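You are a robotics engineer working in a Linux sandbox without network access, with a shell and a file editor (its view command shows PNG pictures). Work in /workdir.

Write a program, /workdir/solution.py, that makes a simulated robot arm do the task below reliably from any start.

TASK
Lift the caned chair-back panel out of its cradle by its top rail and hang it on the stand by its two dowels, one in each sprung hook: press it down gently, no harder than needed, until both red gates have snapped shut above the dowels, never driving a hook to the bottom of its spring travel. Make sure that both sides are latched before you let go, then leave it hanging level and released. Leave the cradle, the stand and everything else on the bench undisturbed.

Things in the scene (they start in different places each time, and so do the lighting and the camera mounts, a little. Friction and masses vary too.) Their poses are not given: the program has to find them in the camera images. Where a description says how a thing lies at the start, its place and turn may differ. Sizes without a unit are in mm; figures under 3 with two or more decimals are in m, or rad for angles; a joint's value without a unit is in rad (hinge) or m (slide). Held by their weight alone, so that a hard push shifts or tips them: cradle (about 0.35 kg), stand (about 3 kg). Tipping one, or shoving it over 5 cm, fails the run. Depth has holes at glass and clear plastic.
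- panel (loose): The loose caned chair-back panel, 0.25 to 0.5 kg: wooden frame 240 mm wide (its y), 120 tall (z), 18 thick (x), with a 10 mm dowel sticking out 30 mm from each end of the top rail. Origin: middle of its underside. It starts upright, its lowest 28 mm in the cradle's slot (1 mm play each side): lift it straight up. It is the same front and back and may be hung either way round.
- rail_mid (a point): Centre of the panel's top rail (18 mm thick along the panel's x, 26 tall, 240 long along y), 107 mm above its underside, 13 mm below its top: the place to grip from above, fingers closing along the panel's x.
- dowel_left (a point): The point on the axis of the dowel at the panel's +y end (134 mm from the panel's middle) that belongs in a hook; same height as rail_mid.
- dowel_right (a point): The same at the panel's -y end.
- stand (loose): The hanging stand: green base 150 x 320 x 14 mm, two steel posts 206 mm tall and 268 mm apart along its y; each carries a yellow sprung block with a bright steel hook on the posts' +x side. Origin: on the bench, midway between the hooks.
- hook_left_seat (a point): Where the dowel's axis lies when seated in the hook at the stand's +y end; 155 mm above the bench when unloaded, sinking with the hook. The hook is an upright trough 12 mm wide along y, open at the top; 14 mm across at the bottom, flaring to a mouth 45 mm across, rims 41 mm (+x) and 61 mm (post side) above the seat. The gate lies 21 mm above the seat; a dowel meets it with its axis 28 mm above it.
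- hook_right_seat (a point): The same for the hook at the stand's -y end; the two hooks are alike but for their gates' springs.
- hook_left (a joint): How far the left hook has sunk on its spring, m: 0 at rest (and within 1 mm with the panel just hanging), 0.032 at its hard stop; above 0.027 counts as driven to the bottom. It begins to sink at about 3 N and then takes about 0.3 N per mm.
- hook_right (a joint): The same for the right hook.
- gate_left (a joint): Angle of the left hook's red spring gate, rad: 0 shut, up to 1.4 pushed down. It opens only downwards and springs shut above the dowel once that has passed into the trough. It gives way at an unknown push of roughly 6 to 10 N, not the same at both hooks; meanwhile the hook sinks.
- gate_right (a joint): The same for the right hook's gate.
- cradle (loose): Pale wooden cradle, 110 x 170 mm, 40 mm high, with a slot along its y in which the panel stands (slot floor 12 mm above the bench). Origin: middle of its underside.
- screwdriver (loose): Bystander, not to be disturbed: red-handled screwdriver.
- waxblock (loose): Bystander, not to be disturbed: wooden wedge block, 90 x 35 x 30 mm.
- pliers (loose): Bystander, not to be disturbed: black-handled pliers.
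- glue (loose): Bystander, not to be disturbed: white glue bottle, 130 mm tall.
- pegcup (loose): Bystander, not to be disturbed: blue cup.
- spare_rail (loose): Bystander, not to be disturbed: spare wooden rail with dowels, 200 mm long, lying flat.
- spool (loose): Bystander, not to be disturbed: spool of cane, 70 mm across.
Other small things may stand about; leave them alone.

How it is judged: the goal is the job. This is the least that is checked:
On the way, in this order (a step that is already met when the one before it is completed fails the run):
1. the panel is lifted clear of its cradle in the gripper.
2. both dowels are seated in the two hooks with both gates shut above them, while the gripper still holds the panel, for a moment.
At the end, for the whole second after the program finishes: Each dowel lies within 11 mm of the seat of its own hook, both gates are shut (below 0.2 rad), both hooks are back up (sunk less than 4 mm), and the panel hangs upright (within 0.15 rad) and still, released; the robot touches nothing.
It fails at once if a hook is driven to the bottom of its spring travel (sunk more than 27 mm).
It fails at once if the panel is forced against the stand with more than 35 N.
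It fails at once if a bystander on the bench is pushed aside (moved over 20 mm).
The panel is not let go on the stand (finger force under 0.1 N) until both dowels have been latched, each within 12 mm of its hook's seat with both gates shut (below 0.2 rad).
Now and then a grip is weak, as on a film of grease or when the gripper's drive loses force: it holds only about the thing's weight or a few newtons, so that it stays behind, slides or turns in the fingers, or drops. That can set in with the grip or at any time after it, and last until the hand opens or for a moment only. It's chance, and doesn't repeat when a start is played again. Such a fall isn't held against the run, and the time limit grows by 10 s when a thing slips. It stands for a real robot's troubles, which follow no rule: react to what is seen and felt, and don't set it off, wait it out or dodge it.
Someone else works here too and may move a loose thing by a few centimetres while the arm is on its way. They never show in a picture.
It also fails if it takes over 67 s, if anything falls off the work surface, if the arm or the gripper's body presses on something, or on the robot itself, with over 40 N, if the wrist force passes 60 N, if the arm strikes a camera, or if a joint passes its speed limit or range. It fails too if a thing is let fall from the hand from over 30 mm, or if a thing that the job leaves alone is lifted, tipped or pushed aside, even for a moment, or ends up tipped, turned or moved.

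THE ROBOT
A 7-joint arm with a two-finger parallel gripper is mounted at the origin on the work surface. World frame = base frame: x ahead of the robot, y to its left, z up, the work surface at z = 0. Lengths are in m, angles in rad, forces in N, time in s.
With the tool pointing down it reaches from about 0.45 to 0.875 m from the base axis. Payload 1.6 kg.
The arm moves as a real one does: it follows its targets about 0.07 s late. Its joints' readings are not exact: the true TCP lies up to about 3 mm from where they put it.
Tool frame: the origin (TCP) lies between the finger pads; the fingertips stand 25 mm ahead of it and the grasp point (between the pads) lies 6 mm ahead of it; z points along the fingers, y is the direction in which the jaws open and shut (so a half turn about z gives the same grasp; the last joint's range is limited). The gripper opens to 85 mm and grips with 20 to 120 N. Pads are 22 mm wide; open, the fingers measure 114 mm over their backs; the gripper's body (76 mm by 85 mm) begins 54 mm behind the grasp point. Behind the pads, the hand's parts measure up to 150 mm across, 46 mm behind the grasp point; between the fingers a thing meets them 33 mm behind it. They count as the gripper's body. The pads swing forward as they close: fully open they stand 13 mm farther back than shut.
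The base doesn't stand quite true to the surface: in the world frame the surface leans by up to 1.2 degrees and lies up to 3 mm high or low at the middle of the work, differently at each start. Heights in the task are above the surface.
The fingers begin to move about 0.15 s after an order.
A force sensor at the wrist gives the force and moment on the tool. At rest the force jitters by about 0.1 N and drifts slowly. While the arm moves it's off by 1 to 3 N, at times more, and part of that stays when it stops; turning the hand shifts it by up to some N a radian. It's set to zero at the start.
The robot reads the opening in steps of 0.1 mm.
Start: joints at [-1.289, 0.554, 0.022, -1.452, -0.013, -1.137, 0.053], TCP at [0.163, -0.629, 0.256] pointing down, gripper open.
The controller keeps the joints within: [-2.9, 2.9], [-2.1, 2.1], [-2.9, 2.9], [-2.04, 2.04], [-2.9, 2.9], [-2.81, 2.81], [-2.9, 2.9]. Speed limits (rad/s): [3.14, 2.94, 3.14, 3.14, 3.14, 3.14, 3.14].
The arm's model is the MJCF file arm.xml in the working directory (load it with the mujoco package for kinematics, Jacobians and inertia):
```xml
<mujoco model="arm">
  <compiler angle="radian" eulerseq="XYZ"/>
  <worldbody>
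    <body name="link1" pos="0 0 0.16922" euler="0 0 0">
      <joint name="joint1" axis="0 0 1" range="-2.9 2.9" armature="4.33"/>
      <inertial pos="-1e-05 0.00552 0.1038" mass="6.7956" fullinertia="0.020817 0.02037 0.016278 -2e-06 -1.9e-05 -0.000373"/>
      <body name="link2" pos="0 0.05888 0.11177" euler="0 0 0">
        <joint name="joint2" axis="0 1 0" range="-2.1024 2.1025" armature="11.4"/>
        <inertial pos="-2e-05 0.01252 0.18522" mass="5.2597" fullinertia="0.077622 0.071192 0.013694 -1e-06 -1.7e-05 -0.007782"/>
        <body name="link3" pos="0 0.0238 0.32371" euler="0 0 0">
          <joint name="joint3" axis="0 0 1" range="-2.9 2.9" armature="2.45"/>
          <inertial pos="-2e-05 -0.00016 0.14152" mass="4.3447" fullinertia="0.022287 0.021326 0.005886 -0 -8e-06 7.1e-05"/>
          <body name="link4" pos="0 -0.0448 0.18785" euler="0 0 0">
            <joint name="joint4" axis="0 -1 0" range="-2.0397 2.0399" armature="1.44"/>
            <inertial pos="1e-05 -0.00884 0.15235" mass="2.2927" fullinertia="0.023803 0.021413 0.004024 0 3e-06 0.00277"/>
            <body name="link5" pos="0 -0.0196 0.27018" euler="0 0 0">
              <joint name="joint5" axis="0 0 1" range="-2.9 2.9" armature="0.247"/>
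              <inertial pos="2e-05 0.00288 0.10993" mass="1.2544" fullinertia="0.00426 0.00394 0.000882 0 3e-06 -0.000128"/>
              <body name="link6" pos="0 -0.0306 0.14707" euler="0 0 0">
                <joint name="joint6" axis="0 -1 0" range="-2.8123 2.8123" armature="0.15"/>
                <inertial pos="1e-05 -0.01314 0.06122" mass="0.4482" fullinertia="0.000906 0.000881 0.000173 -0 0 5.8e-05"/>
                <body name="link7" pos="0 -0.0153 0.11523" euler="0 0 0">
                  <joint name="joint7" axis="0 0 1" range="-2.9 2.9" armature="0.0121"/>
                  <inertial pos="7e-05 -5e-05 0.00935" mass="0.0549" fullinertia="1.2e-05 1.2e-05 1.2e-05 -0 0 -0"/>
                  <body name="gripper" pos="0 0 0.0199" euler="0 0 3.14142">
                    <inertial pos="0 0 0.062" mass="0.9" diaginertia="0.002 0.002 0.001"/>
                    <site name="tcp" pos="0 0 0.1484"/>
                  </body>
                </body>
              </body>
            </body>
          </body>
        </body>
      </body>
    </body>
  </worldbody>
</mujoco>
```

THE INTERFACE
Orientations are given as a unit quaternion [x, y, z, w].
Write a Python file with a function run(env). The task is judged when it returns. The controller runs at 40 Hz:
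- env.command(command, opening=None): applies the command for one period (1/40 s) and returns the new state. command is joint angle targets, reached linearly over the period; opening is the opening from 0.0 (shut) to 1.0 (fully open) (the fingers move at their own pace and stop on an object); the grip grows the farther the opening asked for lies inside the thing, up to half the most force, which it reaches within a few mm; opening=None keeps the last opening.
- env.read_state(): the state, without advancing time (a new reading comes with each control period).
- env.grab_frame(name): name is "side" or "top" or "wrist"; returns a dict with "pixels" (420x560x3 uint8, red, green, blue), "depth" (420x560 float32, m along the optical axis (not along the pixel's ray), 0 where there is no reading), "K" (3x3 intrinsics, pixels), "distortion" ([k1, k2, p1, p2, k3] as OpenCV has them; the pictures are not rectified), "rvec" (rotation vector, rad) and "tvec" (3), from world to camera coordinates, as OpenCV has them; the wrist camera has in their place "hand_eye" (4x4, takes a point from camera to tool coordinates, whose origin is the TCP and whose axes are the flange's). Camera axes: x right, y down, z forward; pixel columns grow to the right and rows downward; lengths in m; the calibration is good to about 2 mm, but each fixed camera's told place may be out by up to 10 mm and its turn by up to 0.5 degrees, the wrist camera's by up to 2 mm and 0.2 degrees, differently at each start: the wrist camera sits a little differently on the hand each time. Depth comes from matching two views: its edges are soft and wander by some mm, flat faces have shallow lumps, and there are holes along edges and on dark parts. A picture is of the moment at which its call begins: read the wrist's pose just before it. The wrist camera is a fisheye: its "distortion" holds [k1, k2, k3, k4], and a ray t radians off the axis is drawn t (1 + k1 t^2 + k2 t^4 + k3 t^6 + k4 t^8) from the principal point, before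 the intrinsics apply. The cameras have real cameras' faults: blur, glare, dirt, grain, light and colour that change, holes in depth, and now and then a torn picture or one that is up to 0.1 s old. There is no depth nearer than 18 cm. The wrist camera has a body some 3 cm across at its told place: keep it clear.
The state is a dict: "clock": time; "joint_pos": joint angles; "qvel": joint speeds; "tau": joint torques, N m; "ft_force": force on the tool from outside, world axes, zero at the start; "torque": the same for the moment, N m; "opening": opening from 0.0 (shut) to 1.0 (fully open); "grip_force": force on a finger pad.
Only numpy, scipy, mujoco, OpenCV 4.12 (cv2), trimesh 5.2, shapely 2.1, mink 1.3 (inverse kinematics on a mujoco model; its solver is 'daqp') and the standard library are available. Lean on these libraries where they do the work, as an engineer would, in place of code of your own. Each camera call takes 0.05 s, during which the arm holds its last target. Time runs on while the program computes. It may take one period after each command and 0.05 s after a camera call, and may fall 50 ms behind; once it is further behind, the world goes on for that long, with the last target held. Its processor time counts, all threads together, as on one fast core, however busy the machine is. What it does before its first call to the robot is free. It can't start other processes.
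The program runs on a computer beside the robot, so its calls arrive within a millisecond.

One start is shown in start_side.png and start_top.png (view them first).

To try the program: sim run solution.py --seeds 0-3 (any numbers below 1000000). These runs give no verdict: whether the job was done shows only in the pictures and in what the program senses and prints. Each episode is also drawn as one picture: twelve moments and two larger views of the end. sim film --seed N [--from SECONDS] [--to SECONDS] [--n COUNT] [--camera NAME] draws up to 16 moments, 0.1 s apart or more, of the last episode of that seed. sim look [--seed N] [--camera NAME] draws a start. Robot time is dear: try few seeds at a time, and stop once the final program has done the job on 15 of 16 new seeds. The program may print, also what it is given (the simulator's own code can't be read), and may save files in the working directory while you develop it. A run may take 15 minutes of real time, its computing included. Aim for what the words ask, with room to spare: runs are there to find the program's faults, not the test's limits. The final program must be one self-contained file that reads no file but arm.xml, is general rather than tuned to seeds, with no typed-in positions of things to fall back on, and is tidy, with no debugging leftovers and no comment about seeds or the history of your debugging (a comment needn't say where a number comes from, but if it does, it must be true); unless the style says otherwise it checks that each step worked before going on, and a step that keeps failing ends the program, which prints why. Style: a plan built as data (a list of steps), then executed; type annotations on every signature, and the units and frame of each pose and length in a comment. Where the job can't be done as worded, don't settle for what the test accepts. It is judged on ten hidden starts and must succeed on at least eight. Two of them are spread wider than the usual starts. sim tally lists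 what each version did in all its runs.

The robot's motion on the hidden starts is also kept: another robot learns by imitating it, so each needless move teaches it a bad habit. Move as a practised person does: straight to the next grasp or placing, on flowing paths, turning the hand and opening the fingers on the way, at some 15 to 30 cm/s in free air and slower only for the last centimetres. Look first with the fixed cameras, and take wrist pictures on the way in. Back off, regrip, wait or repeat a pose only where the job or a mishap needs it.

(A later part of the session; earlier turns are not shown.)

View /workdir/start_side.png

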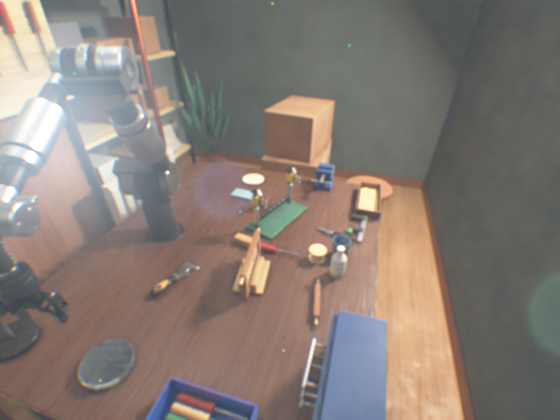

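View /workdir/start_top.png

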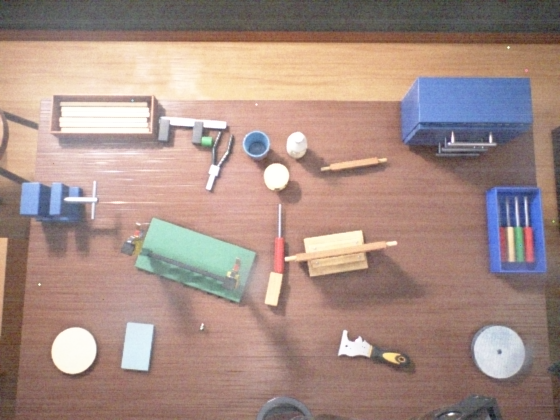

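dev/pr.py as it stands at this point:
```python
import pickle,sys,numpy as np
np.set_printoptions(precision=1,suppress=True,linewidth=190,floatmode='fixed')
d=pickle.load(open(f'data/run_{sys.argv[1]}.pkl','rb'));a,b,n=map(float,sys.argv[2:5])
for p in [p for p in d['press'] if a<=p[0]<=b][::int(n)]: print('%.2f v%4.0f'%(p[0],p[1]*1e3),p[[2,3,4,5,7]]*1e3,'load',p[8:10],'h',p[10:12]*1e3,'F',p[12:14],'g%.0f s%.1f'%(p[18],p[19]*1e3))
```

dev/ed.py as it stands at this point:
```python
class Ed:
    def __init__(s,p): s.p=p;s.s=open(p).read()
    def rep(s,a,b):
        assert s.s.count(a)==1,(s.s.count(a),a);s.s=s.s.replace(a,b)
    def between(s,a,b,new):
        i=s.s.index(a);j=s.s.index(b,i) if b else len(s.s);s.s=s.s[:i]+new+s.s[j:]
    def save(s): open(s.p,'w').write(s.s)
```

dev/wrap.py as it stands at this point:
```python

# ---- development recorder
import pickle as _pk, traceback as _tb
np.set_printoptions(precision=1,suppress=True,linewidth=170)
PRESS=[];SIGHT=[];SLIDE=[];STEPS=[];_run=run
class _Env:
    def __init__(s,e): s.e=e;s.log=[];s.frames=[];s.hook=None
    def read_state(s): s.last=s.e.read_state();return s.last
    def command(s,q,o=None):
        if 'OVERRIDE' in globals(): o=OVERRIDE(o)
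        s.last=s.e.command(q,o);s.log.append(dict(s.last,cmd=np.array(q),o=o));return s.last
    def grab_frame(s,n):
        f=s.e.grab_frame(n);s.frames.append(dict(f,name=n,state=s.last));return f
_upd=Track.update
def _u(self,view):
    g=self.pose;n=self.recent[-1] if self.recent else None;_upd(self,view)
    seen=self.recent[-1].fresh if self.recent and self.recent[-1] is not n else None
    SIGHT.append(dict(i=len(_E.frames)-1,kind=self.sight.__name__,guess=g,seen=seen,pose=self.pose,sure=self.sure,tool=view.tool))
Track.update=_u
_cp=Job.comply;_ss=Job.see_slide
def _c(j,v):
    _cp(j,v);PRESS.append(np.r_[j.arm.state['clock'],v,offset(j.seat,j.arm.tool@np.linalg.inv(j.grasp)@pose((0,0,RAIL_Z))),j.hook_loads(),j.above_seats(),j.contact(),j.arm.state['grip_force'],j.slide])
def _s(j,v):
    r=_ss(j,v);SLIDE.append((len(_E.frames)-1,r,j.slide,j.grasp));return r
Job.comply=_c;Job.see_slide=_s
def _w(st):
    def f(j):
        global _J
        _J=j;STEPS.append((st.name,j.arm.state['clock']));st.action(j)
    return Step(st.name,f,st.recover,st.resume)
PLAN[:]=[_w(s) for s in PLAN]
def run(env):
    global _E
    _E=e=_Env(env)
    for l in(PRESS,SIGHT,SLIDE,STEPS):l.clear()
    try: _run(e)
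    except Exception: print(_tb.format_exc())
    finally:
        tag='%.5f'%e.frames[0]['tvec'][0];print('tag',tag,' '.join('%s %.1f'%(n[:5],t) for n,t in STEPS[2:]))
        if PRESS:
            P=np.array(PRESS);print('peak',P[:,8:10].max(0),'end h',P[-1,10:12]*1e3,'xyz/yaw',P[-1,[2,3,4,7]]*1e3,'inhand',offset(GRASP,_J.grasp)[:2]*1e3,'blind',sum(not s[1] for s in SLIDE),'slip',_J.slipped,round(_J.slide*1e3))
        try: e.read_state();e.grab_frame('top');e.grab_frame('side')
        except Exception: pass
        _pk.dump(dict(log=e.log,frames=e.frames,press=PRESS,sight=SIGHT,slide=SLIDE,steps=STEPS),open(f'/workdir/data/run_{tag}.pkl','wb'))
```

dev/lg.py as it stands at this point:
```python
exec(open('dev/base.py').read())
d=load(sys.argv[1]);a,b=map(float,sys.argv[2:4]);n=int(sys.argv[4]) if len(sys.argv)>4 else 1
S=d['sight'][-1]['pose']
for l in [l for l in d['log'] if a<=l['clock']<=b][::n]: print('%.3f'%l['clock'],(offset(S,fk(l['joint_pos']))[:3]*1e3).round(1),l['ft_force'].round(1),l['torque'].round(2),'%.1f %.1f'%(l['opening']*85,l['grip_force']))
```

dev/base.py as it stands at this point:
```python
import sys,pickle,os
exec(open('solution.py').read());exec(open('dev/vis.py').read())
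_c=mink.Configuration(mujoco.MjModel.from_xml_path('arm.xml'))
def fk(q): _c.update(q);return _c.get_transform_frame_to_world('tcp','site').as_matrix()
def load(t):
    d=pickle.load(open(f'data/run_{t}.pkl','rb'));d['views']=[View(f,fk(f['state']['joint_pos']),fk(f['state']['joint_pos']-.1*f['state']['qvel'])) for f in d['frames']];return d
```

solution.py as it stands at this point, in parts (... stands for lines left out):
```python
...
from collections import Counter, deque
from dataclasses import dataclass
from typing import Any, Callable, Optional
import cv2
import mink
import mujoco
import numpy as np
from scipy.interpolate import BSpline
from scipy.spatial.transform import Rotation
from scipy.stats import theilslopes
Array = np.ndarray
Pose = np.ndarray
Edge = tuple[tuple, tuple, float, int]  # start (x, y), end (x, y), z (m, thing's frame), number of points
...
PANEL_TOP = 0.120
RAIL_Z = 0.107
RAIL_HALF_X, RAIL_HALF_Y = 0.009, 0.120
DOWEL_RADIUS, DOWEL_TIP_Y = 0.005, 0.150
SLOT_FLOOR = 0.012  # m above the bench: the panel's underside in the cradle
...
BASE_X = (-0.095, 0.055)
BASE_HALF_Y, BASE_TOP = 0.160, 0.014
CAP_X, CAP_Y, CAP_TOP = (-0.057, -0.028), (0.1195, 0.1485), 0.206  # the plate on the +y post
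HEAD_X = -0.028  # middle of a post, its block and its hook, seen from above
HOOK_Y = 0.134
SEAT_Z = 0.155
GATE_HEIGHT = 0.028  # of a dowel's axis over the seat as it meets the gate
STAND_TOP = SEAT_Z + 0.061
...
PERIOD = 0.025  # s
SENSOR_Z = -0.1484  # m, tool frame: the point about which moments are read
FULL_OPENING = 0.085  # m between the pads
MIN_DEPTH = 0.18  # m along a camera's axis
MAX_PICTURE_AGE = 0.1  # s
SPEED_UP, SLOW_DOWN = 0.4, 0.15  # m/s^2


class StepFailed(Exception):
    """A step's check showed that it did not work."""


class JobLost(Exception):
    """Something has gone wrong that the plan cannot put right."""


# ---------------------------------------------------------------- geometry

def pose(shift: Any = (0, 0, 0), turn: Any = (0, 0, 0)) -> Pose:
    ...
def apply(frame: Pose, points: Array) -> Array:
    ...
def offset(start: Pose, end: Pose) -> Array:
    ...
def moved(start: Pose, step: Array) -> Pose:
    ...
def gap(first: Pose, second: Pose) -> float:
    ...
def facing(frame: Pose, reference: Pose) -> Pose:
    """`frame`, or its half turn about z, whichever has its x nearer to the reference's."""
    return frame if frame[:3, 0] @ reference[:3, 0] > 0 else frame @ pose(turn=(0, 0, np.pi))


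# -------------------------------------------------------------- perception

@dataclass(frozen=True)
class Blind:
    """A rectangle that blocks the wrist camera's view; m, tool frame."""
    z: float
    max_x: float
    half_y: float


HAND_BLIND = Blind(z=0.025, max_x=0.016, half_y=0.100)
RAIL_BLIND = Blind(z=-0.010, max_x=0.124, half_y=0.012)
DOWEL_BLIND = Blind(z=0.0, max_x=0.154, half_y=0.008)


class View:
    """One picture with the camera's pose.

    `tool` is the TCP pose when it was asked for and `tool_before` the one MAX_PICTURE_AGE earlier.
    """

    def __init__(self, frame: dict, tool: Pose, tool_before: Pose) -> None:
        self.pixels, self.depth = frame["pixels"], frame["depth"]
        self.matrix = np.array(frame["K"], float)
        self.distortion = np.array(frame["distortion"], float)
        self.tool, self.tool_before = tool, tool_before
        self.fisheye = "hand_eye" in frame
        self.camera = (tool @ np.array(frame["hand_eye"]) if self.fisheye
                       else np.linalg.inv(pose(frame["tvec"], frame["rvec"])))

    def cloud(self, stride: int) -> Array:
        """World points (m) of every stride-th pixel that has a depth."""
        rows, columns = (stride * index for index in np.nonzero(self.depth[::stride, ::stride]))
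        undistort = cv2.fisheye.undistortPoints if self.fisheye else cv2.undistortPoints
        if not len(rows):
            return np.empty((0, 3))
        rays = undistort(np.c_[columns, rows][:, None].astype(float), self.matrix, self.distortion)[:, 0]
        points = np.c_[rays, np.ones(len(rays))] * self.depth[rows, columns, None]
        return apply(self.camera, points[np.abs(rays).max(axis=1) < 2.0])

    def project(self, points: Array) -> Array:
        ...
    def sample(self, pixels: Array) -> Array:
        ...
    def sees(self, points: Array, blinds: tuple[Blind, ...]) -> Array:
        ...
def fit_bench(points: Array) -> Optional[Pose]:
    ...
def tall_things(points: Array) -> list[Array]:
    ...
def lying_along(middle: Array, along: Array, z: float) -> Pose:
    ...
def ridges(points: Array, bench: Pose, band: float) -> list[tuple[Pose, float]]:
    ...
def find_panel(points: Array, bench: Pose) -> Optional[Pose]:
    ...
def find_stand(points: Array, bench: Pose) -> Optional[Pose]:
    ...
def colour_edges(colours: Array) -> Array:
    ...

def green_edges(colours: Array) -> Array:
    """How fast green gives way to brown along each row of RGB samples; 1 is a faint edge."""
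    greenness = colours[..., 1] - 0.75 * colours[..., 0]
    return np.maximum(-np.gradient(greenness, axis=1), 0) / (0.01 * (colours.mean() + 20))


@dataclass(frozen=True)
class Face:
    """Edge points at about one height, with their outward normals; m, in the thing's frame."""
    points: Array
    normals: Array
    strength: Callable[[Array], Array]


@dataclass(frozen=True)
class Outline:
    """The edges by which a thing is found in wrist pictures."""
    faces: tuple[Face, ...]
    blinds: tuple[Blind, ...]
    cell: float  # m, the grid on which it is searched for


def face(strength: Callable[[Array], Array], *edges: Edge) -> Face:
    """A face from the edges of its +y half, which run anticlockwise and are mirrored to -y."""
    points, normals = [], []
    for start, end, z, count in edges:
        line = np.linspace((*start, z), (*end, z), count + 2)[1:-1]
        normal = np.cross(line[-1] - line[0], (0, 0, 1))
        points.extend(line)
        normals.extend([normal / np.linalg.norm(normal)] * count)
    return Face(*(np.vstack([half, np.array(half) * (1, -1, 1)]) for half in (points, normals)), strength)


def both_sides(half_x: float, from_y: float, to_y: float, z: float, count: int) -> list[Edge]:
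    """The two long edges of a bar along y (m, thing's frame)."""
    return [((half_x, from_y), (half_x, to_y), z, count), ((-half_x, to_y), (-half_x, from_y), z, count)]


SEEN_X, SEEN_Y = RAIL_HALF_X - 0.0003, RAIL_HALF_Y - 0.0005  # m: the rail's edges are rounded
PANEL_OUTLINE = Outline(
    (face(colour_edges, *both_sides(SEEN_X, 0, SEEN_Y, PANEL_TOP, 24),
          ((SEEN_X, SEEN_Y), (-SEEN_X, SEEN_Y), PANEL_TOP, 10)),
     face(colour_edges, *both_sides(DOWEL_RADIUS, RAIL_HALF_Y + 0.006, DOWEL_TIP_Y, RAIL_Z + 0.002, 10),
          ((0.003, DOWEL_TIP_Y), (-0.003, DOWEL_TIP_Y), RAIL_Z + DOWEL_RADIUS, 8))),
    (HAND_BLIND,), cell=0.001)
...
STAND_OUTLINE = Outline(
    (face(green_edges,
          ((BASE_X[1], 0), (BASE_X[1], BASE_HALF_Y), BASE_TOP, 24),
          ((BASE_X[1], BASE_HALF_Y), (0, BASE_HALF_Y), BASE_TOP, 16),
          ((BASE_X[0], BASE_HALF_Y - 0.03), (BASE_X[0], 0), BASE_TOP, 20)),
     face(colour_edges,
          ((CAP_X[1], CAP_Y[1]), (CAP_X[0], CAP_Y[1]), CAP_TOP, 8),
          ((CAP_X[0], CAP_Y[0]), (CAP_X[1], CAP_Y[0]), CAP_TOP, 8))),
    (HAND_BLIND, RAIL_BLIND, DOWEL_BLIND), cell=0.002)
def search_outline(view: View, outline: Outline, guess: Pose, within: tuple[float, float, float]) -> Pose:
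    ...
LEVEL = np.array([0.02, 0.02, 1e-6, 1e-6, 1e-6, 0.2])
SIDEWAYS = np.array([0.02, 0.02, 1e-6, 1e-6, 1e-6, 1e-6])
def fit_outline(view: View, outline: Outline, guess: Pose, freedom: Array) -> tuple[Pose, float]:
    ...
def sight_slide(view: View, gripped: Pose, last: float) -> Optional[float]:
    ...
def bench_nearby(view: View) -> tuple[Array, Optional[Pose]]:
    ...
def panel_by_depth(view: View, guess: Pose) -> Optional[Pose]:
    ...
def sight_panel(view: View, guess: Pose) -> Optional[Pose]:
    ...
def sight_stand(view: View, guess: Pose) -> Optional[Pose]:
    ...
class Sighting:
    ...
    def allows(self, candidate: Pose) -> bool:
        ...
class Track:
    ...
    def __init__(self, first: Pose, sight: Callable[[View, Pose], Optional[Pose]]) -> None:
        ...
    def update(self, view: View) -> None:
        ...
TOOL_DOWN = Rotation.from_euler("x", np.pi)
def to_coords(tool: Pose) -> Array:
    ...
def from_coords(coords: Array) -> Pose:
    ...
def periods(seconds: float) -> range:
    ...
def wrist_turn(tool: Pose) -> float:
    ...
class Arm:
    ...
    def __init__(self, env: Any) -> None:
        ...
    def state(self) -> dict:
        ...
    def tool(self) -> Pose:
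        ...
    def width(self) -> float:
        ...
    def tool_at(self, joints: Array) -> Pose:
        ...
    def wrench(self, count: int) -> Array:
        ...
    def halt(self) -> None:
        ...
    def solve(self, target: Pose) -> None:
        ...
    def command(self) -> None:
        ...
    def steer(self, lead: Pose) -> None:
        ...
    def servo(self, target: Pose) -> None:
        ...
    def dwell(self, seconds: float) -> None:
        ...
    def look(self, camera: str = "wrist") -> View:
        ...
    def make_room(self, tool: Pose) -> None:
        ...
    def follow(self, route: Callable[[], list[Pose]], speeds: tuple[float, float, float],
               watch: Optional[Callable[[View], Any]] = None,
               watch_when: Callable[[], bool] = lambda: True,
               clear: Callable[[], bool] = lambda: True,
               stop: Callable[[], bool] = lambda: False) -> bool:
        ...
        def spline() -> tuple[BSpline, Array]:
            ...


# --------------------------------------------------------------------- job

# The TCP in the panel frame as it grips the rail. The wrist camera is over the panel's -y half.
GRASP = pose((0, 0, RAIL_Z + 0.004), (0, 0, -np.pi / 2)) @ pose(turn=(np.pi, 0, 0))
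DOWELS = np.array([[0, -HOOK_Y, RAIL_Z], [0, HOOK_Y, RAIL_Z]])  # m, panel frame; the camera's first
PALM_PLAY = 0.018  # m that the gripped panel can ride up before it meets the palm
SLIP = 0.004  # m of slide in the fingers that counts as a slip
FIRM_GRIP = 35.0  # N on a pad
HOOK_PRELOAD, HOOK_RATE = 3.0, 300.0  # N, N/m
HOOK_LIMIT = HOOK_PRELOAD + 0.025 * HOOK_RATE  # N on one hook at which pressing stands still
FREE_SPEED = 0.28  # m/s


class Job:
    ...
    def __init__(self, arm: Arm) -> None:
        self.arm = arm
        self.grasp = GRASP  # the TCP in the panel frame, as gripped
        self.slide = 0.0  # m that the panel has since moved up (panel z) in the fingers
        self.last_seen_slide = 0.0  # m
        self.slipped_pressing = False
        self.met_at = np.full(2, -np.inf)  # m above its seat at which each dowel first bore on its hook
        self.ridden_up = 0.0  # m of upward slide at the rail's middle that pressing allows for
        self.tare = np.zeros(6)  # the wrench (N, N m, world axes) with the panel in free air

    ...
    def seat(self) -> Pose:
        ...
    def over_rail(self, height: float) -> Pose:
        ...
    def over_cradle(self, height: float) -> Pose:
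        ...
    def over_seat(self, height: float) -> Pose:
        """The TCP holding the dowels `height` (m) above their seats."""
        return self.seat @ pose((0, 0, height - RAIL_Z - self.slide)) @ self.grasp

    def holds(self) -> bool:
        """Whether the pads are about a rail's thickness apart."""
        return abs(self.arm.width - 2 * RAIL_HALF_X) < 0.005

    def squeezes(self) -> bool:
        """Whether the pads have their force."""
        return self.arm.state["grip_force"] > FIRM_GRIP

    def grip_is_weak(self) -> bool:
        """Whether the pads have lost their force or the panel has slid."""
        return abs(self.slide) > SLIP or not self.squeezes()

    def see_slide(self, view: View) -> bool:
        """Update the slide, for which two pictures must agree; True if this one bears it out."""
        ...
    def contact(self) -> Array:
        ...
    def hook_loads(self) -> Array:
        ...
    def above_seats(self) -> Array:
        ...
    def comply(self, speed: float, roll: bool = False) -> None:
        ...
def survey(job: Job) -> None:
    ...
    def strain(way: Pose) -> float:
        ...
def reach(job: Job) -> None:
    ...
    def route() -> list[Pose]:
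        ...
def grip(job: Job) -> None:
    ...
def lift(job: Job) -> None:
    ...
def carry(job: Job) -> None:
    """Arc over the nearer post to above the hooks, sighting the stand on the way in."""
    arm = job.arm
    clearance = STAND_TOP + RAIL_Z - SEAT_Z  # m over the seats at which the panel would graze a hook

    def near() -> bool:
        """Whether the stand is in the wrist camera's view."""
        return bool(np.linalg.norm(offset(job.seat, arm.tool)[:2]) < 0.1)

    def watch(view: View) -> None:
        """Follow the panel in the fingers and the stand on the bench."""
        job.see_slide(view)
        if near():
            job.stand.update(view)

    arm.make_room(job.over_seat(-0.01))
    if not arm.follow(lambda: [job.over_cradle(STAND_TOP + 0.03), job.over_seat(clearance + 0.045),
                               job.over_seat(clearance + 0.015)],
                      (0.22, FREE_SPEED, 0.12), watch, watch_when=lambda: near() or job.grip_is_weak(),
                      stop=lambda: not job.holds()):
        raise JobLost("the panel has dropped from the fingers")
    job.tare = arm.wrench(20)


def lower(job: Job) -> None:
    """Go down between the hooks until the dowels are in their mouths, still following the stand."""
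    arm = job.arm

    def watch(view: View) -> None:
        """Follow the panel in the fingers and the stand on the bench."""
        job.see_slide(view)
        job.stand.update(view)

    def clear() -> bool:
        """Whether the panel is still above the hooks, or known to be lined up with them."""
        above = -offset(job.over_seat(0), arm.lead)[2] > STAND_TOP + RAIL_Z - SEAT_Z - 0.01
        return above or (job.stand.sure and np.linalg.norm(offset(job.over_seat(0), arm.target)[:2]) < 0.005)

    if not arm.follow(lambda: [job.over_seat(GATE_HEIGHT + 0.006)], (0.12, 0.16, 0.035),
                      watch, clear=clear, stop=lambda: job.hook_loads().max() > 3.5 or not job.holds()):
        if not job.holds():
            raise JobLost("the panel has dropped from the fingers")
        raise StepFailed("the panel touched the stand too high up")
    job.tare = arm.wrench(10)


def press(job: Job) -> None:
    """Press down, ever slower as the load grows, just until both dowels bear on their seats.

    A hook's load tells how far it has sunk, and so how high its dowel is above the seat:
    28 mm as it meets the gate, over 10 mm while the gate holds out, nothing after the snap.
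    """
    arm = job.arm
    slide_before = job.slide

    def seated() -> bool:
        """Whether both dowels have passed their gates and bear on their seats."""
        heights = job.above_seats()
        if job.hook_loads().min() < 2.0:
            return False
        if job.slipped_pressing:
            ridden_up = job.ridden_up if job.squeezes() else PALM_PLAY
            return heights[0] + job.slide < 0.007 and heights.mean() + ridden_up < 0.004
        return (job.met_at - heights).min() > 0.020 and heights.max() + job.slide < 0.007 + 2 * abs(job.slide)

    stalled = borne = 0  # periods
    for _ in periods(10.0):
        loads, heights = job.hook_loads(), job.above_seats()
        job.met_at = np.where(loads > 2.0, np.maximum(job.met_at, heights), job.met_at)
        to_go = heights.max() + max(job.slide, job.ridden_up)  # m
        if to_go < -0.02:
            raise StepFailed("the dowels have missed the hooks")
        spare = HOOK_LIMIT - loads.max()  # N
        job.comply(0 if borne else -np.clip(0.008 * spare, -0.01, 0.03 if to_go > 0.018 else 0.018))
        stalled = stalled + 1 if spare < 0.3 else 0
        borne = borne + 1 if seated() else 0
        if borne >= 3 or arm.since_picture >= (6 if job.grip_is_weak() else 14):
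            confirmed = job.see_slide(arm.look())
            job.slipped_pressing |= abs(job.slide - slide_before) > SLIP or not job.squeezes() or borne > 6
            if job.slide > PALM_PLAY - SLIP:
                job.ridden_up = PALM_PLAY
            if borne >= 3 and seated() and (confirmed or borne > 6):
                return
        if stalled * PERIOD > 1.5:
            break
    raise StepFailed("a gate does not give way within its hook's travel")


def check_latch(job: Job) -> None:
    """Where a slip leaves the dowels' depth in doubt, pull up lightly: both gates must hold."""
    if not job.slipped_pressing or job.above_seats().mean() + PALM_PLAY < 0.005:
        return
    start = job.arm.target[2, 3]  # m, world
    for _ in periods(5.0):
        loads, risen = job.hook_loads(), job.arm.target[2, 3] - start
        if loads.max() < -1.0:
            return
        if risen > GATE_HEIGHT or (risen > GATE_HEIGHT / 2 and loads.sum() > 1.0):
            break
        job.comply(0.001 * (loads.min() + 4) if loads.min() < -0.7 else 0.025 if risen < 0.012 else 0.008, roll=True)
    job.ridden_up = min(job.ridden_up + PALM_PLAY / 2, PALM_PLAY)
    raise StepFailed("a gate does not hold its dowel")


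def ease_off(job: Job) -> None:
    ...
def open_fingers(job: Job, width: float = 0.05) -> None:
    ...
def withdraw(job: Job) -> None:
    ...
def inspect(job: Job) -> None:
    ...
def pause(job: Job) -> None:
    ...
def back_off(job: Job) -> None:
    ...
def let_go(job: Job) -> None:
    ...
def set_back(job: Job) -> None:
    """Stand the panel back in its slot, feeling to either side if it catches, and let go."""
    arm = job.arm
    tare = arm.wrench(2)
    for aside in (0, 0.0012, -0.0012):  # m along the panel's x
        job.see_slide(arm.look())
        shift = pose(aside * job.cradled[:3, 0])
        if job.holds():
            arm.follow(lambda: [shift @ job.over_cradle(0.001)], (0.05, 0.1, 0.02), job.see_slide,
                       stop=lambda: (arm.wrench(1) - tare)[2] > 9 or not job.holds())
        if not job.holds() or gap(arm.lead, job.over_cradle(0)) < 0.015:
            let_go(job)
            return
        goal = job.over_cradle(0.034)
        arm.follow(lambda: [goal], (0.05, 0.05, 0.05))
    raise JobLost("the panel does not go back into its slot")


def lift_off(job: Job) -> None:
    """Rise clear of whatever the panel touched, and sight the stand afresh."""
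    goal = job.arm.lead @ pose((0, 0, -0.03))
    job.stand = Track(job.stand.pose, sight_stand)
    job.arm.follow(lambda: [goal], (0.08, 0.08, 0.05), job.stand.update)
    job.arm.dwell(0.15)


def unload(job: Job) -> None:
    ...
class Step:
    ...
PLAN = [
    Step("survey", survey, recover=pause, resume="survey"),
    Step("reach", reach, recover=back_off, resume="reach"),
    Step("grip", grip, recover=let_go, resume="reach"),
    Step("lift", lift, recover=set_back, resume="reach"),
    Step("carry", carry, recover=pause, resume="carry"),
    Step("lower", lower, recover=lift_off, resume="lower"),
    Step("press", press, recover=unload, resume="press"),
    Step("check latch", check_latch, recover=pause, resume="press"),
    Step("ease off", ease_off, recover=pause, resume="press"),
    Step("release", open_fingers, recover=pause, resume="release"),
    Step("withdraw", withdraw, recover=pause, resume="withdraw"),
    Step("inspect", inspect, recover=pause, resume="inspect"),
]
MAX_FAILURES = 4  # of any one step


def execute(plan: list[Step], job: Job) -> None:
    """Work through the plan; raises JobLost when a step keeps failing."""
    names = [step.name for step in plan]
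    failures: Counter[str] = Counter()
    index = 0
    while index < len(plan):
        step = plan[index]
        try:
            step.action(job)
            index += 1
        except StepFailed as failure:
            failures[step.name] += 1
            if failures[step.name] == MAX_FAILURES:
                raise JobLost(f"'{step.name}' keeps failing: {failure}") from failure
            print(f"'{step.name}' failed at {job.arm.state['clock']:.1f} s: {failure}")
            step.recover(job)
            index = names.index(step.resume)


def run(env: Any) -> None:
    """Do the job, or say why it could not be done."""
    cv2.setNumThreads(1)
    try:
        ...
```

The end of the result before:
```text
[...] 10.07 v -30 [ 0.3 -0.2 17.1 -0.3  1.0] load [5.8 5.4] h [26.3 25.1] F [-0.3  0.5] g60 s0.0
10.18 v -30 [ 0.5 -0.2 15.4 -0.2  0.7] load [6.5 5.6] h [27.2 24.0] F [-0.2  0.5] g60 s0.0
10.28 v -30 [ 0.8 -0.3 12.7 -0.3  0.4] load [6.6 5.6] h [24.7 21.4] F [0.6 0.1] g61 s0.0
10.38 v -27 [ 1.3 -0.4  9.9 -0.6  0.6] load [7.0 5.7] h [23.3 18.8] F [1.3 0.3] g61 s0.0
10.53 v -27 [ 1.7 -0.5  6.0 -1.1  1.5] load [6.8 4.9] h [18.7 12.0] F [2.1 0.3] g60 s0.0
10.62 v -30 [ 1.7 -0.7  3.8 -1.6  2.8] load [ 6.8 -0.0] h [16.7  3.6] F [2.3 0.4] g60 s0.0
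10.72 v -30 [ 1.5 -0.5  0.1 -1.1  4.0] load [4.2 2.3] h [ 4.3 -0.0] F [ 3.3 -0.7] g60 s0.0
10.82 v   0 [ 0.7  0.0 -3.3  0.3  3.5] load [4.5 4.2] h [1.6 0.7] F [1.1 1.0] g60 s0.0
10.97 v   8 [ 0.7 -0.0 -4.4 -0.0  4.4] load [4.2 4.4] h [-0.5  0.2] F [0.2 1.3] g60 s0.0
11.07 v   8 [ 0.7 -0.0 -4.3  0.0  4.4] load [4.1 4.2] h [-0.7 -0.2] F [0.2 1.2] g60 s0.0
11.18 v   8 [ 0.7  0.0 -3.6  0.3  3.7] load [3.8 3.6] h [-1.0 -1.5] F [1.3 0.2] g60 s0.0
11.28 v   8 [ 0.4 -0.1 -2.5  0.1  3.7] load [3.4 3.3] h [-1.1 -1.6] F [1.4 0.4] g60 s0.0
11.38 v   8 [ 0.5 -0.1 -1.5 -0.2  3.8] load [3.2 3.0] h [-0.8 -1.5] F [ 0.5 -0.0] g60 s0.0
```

```bash
cd /workdir; sed -i 's/_J.slipped,/_J.slipped_pressing,/; s/print(_tb.format_exc())/print(_tb.format_exc()[-500:])/' dev/wrap.py
cat > dev/weak.py <<'E'
def OVERRIDE(o):
    t=[s[1] for s in STEPS if s[0]=='press']
    if o==0 and t:
        global _o
        if '_o' not in globals(): _o=17.0/85
        if _E.last['clock']<t[0]+1.0: _o+=np.clip((_E.last['grip_force']-4)*0.00015,-.0003,.002)
        return _o
    return o
E
cat solution.py dev/wrap.py dev/weak.py > dev/try.py; sim run dev/try.py --seeds 5; python dev/pr.py 0.01045 9 20 3; python dev/lg.py 0.01045 9 14 8; wc solution.py
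```

```text
seed 5: stopped at 15.92 s: the program stopped with an error, or used up its computing time (15.92 s, 0.05 s of it while the program computed)
  peaks (forces smoothed over 0.04 s; joint_speed as a share of its limit): {'wrist_N': 8.55, 'joint_speed': 0.24}
  printed:
    Traceback (most recent call last):
      File "/workdir/dev/try.py", line 1122, in run
        _pk.dump(dict(log=e.log,frames=e.frames,press=PRESS,sight=SIGHT,slide=SLIDE,steps=STEPS),open(f'/workdir/data/run_{tag}.pkl','wb'))
        ~~~~~~~~^^^^^^^^^^^^^^^^^^^^^^^^^^^^^^^^^^^^^^^^^^^^^^^^^^^^^^^^^^^^^^^^^^^^^^^^^^^^^^^^^^^^^^^^^^^^^^^^^^^^^^^^^^^^^^^^^^^^^^^^^^^
    OSError: [Errno 27] File too large
    'inspect' failed at 15.3 s: the dowels lie [28.  1.] mm above their seats
    'inspect' failed at 15.5 s: the dowels lie [28.  0.] mm above their seats
    'inspect' failed at 15.6 s: the dowels lie [28.  1.] mm above their seats
    Stopped: 'inspect' keeps failing: the dowels lie [28.  0.] mm above their seats
    tag 0.01045 grip 4.3 lift 5.0 carry 5.8 lower 7.9 press 9.2 check 13.0 ease  13.0 relea 13.9 withd 14.2 inspe 15.3 inspe 15.5 inspe 15.6 inspe 15.8
    peak [6.8 6.3] end h [-25.6 -26. ] xyz/yaw [  0.2   0.8 -26.5   6.9] inhand [-0.8 -0. ] blind 14 slip True 21
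seed 5 drawn, picture: /workdir/pics/film_20_5.png
1 run
 1078  6160 49916 solution.py
Traceback (most recent call last):
  File "/workdir/dev/pr.py", line 3, in <module>
    d=pickle.load(open(f'data/run_{sys.argv[1]}.pkl','rb'));a,b,n=map(float,sys.argv[2:5])
_pickle.UnpicklingError: pickle data was truncated
Traceback (most recent call last):
  File "/workdir/dev/lg.py", line 2, in <module>
    d=load(sys.argv[1]);a,b=map(float,sys.argv[2:4]);n=int(sys.argv[4]) if len(sys.argv)>4 else 1
  File "<string>", line 6, in load
_pickle.UnpicklingError: pickle data was truncated
```

```bash
cd /workdir; python - <<'E'
import sys;sys.path.insert(0,'dev')
from ed import Ed
e=Ed('solution.py')
e.rep("PALM_PLAY = 0.018  # m that the gripped panel can ride up before it meets the palm\n","MAX_RIDE_UP = 0.012  # m that the panel may slide up; at 0.018 the fingers' links pinch it\nCLEARANCE = STAND_TOP + RAIL_Z - SEAT_Z  # m of the dowels over the seats as the panel grazes a hook's top\n")
e.rep("        self.ridden_up = 0.0  # m of upward slide at the rail's middle that pressing allows for\n","        self.extra_depth = 0.0  # m to press further because a pull found a gate unlatched\n")
e.between("    def squeezes","    def grip_is_weak",'''    def squeezes(self, readings: int = 1) -> bool:
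        """Whether the pads had their force in any of the last so many readings."""
        return any(state["grip_force"] > FIRM_GRIP for state in list(self.arm.states)[-readings:])

    def can_press(self) -> bool:
        """Whether the panel is held, and by a grip that has not gone weak for good."""
        return self.holds() and self.squeezes(10) and self.slide < MAX_RIDE_UP

    def check_grip(self) -> None:
        """Raise unless the grip is fit to press the panel home."""
        if not self.holds():
            raise JobLost("the panel has dropped from the fingers")
        if not self.can_press():
            raise WeakGrip("the grip is too weak to press the panel home")

''')
e.rep('''class JobLost''','''class WeakGrip(StepFailed):
    """The panel is still held, but has to be gripped anew."""


class JobLost''')
e.rep("    clearance = STAND_TOP + RAIL_Z - SEAT_Z  # m over the seats at which the panel would graze a hook\n","")
e.s=e.s.replace("(clearance +","(CLEARANCE +").replace("> STAND_TOP + RAIL_Z - SEAT_Z - 0.01","> CLEARANCE - 0.01")
e.between("    if not arm.follow(lambda: [job.over_cradle(STAND_TOP","    job.tare = arm.wrench(20)",'''    arm.follow(lambda: [job.over_cradle(STAND_TOP + 0.03), job.over_seat(CLEARANCE + 0.045),
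                        job.over_seat(CLEARANCE + 0.015)],
               (0.22, FREE_SPEED, 0.12), watch,
               watch_when=lambda: near() or not job.squeezed_throughout() or job.grip_is_weak(),
               stop=lambda: not job.can_press())
    job.check_grip()
''')
e.rep("near() or not job.squeezed_throughout() or job.grip_is_weak()","near() or grip_wavers()")
e.rep('''        return bool(np.linalg.norm(offset(job.seat, arm.tool)[:2]) < 0.1)
''','''        return bool(np.linalg.norm(offset(job.seat, arm.tool)[:2]) < 0.1)

    def grip_wavers() -> bool:
        """Whether the pads' force has just changed, as it does when the panel slides."""
        return bool(np.ptp([state["grip_force"] for state in arm.states]) > 5.0)
''')
e.between("    if not arm.follow(lambda: [job.over_seat(GATE_HEIGHT","    job.tare = arm.wrench(10)",'''    arrived = arm.follow(lambda: [job.over_seat(GATE_HEIGHT + 0.006)], (0.12, 0.16, 0.035), watch, clear=clear,
                         stop=lambda: job.hook_loads().max() > 3.5 or not job.can_press())
    job.check_grip()
    if not arrived:
        raise StepFailed("the panel touched the stand too high up")
    job.met_at, job.slipped_pressing, job.extra_depth = np.full(2, -np.inf), False, 0.0
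''')
e.between("            ridden_up = job.ridden_up if","        return (job.met_at",'''            return heights[0] + job.slide < 0.007 and heights.mean() + job.slide / 2 + job.extra_depth < 0.005
''')
e.between("    stalled = borne = 0","def check_latch",'''    looked_at = GATE_HEIGHT - job.slide  # m: the dowels' mean height at the last picture
    stalled = borne = 0  # periods
    unclear = 0  # pictures in a row
    for _ in periods(10.0):
        loads, heights = job.hook_loads(), job.above_seats()
        job.met_at = np.where(loads > 2.0, np.maximum(job.met_at, heights), job.met_at)
        to_go, spare = heights.max() + job.slide, HOOK_LIMIT - loads.max()  # m, N
        if to_go < -0.012:
            raise StepFailed("the dowels do not come to bear on their seats")
        speed = np.clip(0.008 * spare, -0.01, 0.03 if to_go > 0.018 else 0.018)  # m/s
        job.comply(0 if borne or unclear or not job.squeezes() else -speed)
        stalled = stalled + 1 if spare < 0.3 else 0
        borne = borne + 1 if seated() else 0
        # What gives way may be the gates or the grip: a picture tells which.
        if borne >= 3 or unclear or heights.mean() < looked_at - 0.006:
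            looked_at = heights.mean()
            unclear = 0 if job.see_slide(arm.look()) else unclear + 1
            if unclear == 3 or abs(job.slide - slide_before) > SLIP:
                job.slipped_pressing, unclear = True, 0
        job.slipped_pressing |= not job.squeezes()
        if borne >= 3 and not unclear and seated():
            return
        job.check_grip()
        if stalled * PERIOD > 1.5:
            break
    raise StepFailed("a gate does not give way within its hook's travel")


''')
e.rep("not job.slipped_pressing or job.above_seats().mean() + PALM_PLAY < 0.005:","not job.slipped_pressing:")
e.rep("job.ridden_up = min(job.ridden_up + PALM_PLAY / 2, PALM_PLAY)","job.extra_depth += 0.003")
e.rep("def lift_off(",'''def take_back(job: Job) -> None:
    """Return the panel gently to its cradle, the only place where it may be let go unlatched."""
    arm = job.arm
    if np.linalg.norm(offset(job.seat, arm.tool)[:2]) < 0.05:
        above = arm.lead @ pose((0, 0, offset(arm.lead, job.over_seat(CLEARANCE + 0.035))[2] - job.slide))
        if not arm.follow(lambda: [above @ pose((0, 0, job.slide))], (0.02, 0.15, 0.1), job.see_slide,
                          stop=lambda: job.hook_loads().min() < -3.0 or job.slide < -0.015 or not job.holds()):
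            raise JobLost("the weak grip can neither press the panel home nor lift it out of the hooks")
    height = -offset(job.over_cradle(0), arm.lead)[2]  # m
    arm.follow(lambda: [job.over_cradle(height), job.over_cradle(0.75 * height), job.over_cradle(0.04)],
               (0.1, 0.2, 0.04), stop=lambda: not job.holds())
    arm.dwell(0.4)
    set_back(job)


def lift_off(''')
e.between("@dataclass(frozen=True)\nclass Step:","MAX_FAILURES",'''@dataclass(frozen=True)
class Remedy:
    """After a failure of this kind, `action` runs and the plan goes on at the step named `resume`."""
    failure: type[StepFailed]
    action: Callable[[Job], None]
    resume: str


@dataclass(frozen=True)
class Step:
    """An action that checks its own outcome, with the remedies for its failures; the first that fits is used."""
    name: str
    action: Callable[[Job], None]
    remedies: tuple[Remedy, ...] = ()


REGRIP = Remedy(WeakGrip, take_back, "reach")
PLAN = [
    Step("survey", survey, (Remedy(StepFailed, pause, "survey"),)),
    Step("reach", reach, (Remedy(StepFailed, back_off, "reach"),)),
    Step("grip", grip, (Remedy(StepFailed, let_go, "reach"),)),
    Step("lift", lift, (Remedy(StepFailed, set_back, "reach"),)),
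    Step("carry", carry, (REGRIP,)),
    Step("lower", lower, (REGRIP, Remedy(StepFailed, lift_off, "lower"))),
    Step("press", press, (REGRIP, Remedy(StepFailed, unload, "press"))),
    Step("check latch", check_latch, (Remedy(StepFailed, pause, "press"),)),
    Step("ease off", ease_off),
    Step("release", open_fingers),
    Step("withdraw", withdraw),
    Step("inspect", inspect, (Remedy(StepFailed, pause, "inspect"),)),
]
''')
e.between("            if failures[step.name] ==","def run(",'''            print(f"'{step.name}' failed at {job.arm.state['clock']:.1f} s: {failure}")
            remedy = next((remedy for remedy in step.remedies if isinstance(failure, remedy.failure)), None)
            if remedy is None or failures[step.name] == MAX_FAILURES:
                raise JobLost(f"'{step.name}' cannot be made to work: {failure}") from failure
            remedy.action(job)
            index = names.index(remedy.resume)


''')
e.rep('''        above = arm.lead @ pose((0, 0, offset(''','''        unload(job)
        above = arm.lead @ pose((0, 0, offset(''')
e.rep("(0.05, 0.1, 0.02), job.see_slide","(0.035, 0.035, 0.02), job.see_slide")
e.save()
w=Ed('dev/wrap.py')
w.rep("st.recover,st.resume","st.remedies")
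w.rep("        _pk.dump(dict(log=e.log,frames=e.frames,","        for k in range(0,len(e.frames),20): _pk.dump(e.frames[k:k+20],open(f'/workdir/data/fr_{tag}_{k}.pkl','wb'))\n        _pk.dump(dict(log=e.log,n=len(e.frames),")
w.save()
b=Ed('dev/base.py')
b.rep(";d['views']=","\n    if 'n' in d: d['frames']=sum((pickle.load(open(f'data/fr_{t}_{k}.pkl','rb')) for k in range(0,d['n'],20)),[])\n    d['views']=")
b.save()
E
cat > dev/weak.py <<'E'
_o=17.0/85;_over=False
def OVERRIDE(o):
    global _o,_over
    when='press' if _E.frames[0]['tvec'][0]>0 else 'carry'
    t=[s[1]+.7 for s in STEPS if s[0]==when]
    if t and o: _over=True
    if o==0 and t and not _over and _E.last['clock']>t[0]:
        if _E.last['clock']<t[0]+1.0: _o+=np.clip((_E.last['grip_force']-8)*0.0002,-.0003,.004)
        return _o
    return o
E
cat solution.py dev/wrap.py dev/weak.py > dev/try.py; sim run dev/try.py --seeds 5-6; python dev/lg.py 0.01045 9.5 20 8
```

```text
seed 5: ran (25.97 s, 0.05 s of it while the program computed)
  peaks (forces smoothed over 0.04 s; joint_speed as a share of its limit): {'wrist_N': 7.09, 'joint_speed': 0.24}
  printed:
    'press' failed at 10.4 s: the grip is too weak to press the panel home
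    'grip' failed at 19.2 s: the fingers have no firm hold of the rail
    'grip' failed at 20.9 s: the fingers have no firm hold of the rail
    'grip' failed at 22.9 s: the fingers have no firm hold of the rail
    'grip' failed at 24.6 s: the fingers have no firm hold of the rail
    Stopped: 'grip' cannot be made to work: the fingers have no firm hold of the rail
    tag 0.01045 grip 4.3 lift 5.0 carry 5.8 lower 7.9 press 9.2 reach 17.1 grip 18.1 reach 19.6 grip 19.8 reach 21.3 grip 21.8 reach 23.2 grip 23.5
    peak [6.1 5.5] end h [13.2 13.1] xyz/yaw [-0.7 -0.3 13.1  0.5] inhand [-0.8 -0. ] blind 10 slip True 0
seed 6: ran (18.87 s)
  peaks (forces smoothed over 0.04 s; joint_speed as a share of its limit): {'wrist_N': 6.8, 'joint_speed': 0.27}
  printed:
    'carry' failed at 5.8 s: the grip is too weak to press the panel home
    'grip' failed at 11.6 s: the fingers have no firm hold of the rail
    'grip' failed at 13.3 s: the fingers have no firm hold of the rail
    'grip' failed at 15.8 s: the fingers have no firm hold of the rail
    'grip' failed at 17.5 s: the fingers have no firm hold of the rail
    Stopped: 'grip' cannot be made to work: the fingers have no firm hold of the rail
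    tag -0.01477 grip 3.1 lift 3.8 carry 4.6 reach 10.2 grip 10.5 reach 12.0 grip 12.2 reach 13.7 grip 14.7 reach 16.1 grip 16.4
seed 5 drawn, picture: /workdir/pics/film_22_5.png
seed 6 drawn, picture: /workdir/pics/film_22_6.png
2 run
9.500 [ 256.6 -267.7  180.8] [ 0.7 -0.4 -4.3] [-0.03 -0.05 -0.01] 17.2 58.7
9.700 [ 256.5 -267.7  174.5] [-0.2  0.9  3.3] [ 0.17  0.14 -0.  ] 17.2 59.5
9.900 [ 256.6 -267.8  169.4] [-0.4  1.4  5.8] [ 0.13  0.18 -0.02] 17.2 59.9
10.100 [ 256.8 -267.8  163.7] [ 1.3 -0.2  1.7] [-0.04 -0.15 -0.03] 18.0 0.5
10.400 [ 255.7 -267.8  160.7] [ 0.9 -0.1  0. ] [-0.01 -0.05 -0.01] 19.9 0.0
10.650 [ 255.5 -267.7  160.7] [ 0.8  0.  -0.1] [-0.   -0.06 -0.  ] 19.7 0.0
10.900 [ 254.8 -267.1  169.6] [ 0.7 -0.3 -1.4] [-0.07 -0.14 -0.02] 19.5 0.3
11.150 [ 256.1 -266.3  207.6] [ 1.3  0.2 -0.4] [-0.01 -0.05 -0.01] 19.4 0.0
11.400 [ 256.2 -267.   245. ] [ 1.1  0.  -1.2] [-0.01 -0.07 -0.  ] 19.4 0.0
11.650 [ 255.9 -267.1  283. ] [ 1.6 -0.2  1.6] [-0.02 -0.06 -0.01] 19.4 0.0
11.850 [ 255.6 -267.1  311.1] [ 1.  -0.6  0.4] [-0.03 -0.05 -0.02] 19.4 0.0
12.100 [ 254.5 -266.7  333.9] [ 1.3 -0.5  0.6] [-0.05 -0.07 -0.  ] 19.4 0.0
12.300 [ 242.1 -250.1  336.4] [ 0.5  0.2 -0.1] [-0.04 -0.04  0.  ] 19.4 0.0
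12.500 [ 220.9 -218.6  337.2] [ 0.9 -0.2  0.1] [-0.02 -0.03 -0.02] 19.4 0.0
12.700 [ 198.3 -185.8  337.2] [ 0.9  0.1 -0.3] [-0.02 -0.03 -0.01] 19.4 0.0
12.900 [ 175.7 -153.2  336.6] [ 0.4 -0.  -0.8] [-0.02 -0.05 -0.01] 19.4 0.0
13.100 [ 153.2 -120.7  335.8] [ 0.4  0.7 -0.5] [-0.01 -0.04 -0.02] 19.4 0.0
13.300 [130.6 -88.2 334.6] [ 0.2  0.4 -0.3] [-0.02 -0.05 -0.01] 19.4 0.0
13.500 [108.1 -55.6 333. ] [ 0.6 -0.1  0.2] [-0.03 -0.03 -0.01] 19.4 0.0
13.700 [ 85.6 -23.1 330.7] [ 0.6 -0.1 -0.5] [-0.01 -0.04 -0.01] 19.4 0.0
13.900 [ 63.2   9.3 327.3] [ 0.8  0.3 -0. ] [-0.03 -0.04 -0.02] 19.4 0.0
14.100 [ 41.   41.5 321.4] [-0.3  0.6  0.3] [-0.01 -0.02  0.  ] 19.4 0.0
14.300 [ 25.6  64.6 302.9] [0.5 1.  0.7] [ 0.04 -0.02 -0.01] 19.4 0.0
14.500 [ 23.7  66.9 263.3] [ 0.4 -0.2  0.1] [-0.01 -0.03 -0.03] 19.4 0.0
14.700 [ 23.7  67.  226.3] [ 0.5  0.3 -0. ] [-0.   -0.04 -0.02] 19.4 0.0
14.900 [ 23.7  67.  195.5] [ 0.4 -0.5 -0.8] [-0.02 -0.03 -0.02] 19.4 0.0
15.100 [ 23.9  67.1 170.6] [ 0.5  0.5 -0.2] [-0.   -0.03 -0.02] 19.4 0.0
15.300 [ 24.2  66.6 151.3] [ 0.2 -0.4 -0.6] [-0.03 -0.03 -0.  ] 19.4 0.0
15.500 [ 24.3  66.3 139.4] [ 0.2 -0.3 -0.3] [-0.02 -0.04 -0.02] 19.4 0.0
15.700 [ 24.4  66.4 137.3] [ 0.6 -0.2 -0.1] [-0.01 -0.02 -0.01] 19.4 0.0
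15.950 [ 24.7  66.5 137.2] [ 0.4 -0.   0.1] [-0.02 -0.02 -0.02] 19.4 0.0
16.200 [ 24.8  66.5 128. ] [ 0.5 -0.1 -0. ] [-0.03 -0.03 -0.01] 19.4 0.0
16.450 [ 24.3  65.9 112.5] [ 0.8 -0.1 -0.1] [-0.01 -0.03 -0.02] 19.4 0.0
16.700 [ 24.7  66.4 104.4] [ 0.5 -0.1  0.3] [-0.02 -0.04 -0.  ] 19.4 0.0
16.950 [24.3 66.  89.7] [ 0.5 -0.2  0.1] [-0.01 -0.04 -0.02] 19.4 0.0
17.150 [24.3 66.  81.9] [ 0.9 -0.3  0.1] [-0.01 -0.03 -0.03] 32.6 0.0
17.500 [23.6 61.6 81.8] [ 0.4 -0.1  0.4] [-0.02 -0.02 -0.02] 49.9 0.0
17.700 [17.4 44.1 85.4] [ 0.1 -0.9 -1.1] [-0.07 -0.03 -0.02] 49.9 0.0
18.050 [ 16.9  46.2 104.6] [1.1 0.1 0.3] [-0.   -0.05 -0.01] 49.9 0.0
18.250 [ 13.6  33.1 107.7] [ 0.2 -0.3 -0.7] [-0.04 -0.01  0.  ] 49.9 0.0
18.450 [ 10.9  25.  112.2] [ 0.5 -0.1  0.2] [-0.03 -0.02 -0.03] 25.6 0.0
18.650 [ 10.3  25.9 110.6] [ 0.5 -0.1 -0. ] [-0.01 -0.04 -0.  ] 0.1 0.0
18.850 [ 10.6  25.9 111.1] [ 0.5 -0.   0.1] [-0.02 -0.05 -0.  ] 0.0 0.0
19.050 [ 10.6  25.9 111.1] [ 0.5 -0.1 -0.1] [-0.02 -0.02 -0.  ] 0.0 0.0
19.250 [ 10.6  25.9 111. ] [ 0.5 -0.1  0. ] [-0.01 -0.03  0.01] 0.0 0.0
19.450 [ 10.6  25.9 111. ] [0.5 0.1 0.2] [-0.01 -0.03 -0.01] 9.5 0.0
19.700 [ 10.6  25.9 111. ] [ 0.5 -0.1  0.1] [ 0.01 -0.03 -0.02] 46.7 0.0
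19.950 [  6.2  12.8 111.5] [ 0.3 -0.9 -0.4] [-0.05 -0.02 -0.02] 49.9 0.0
```

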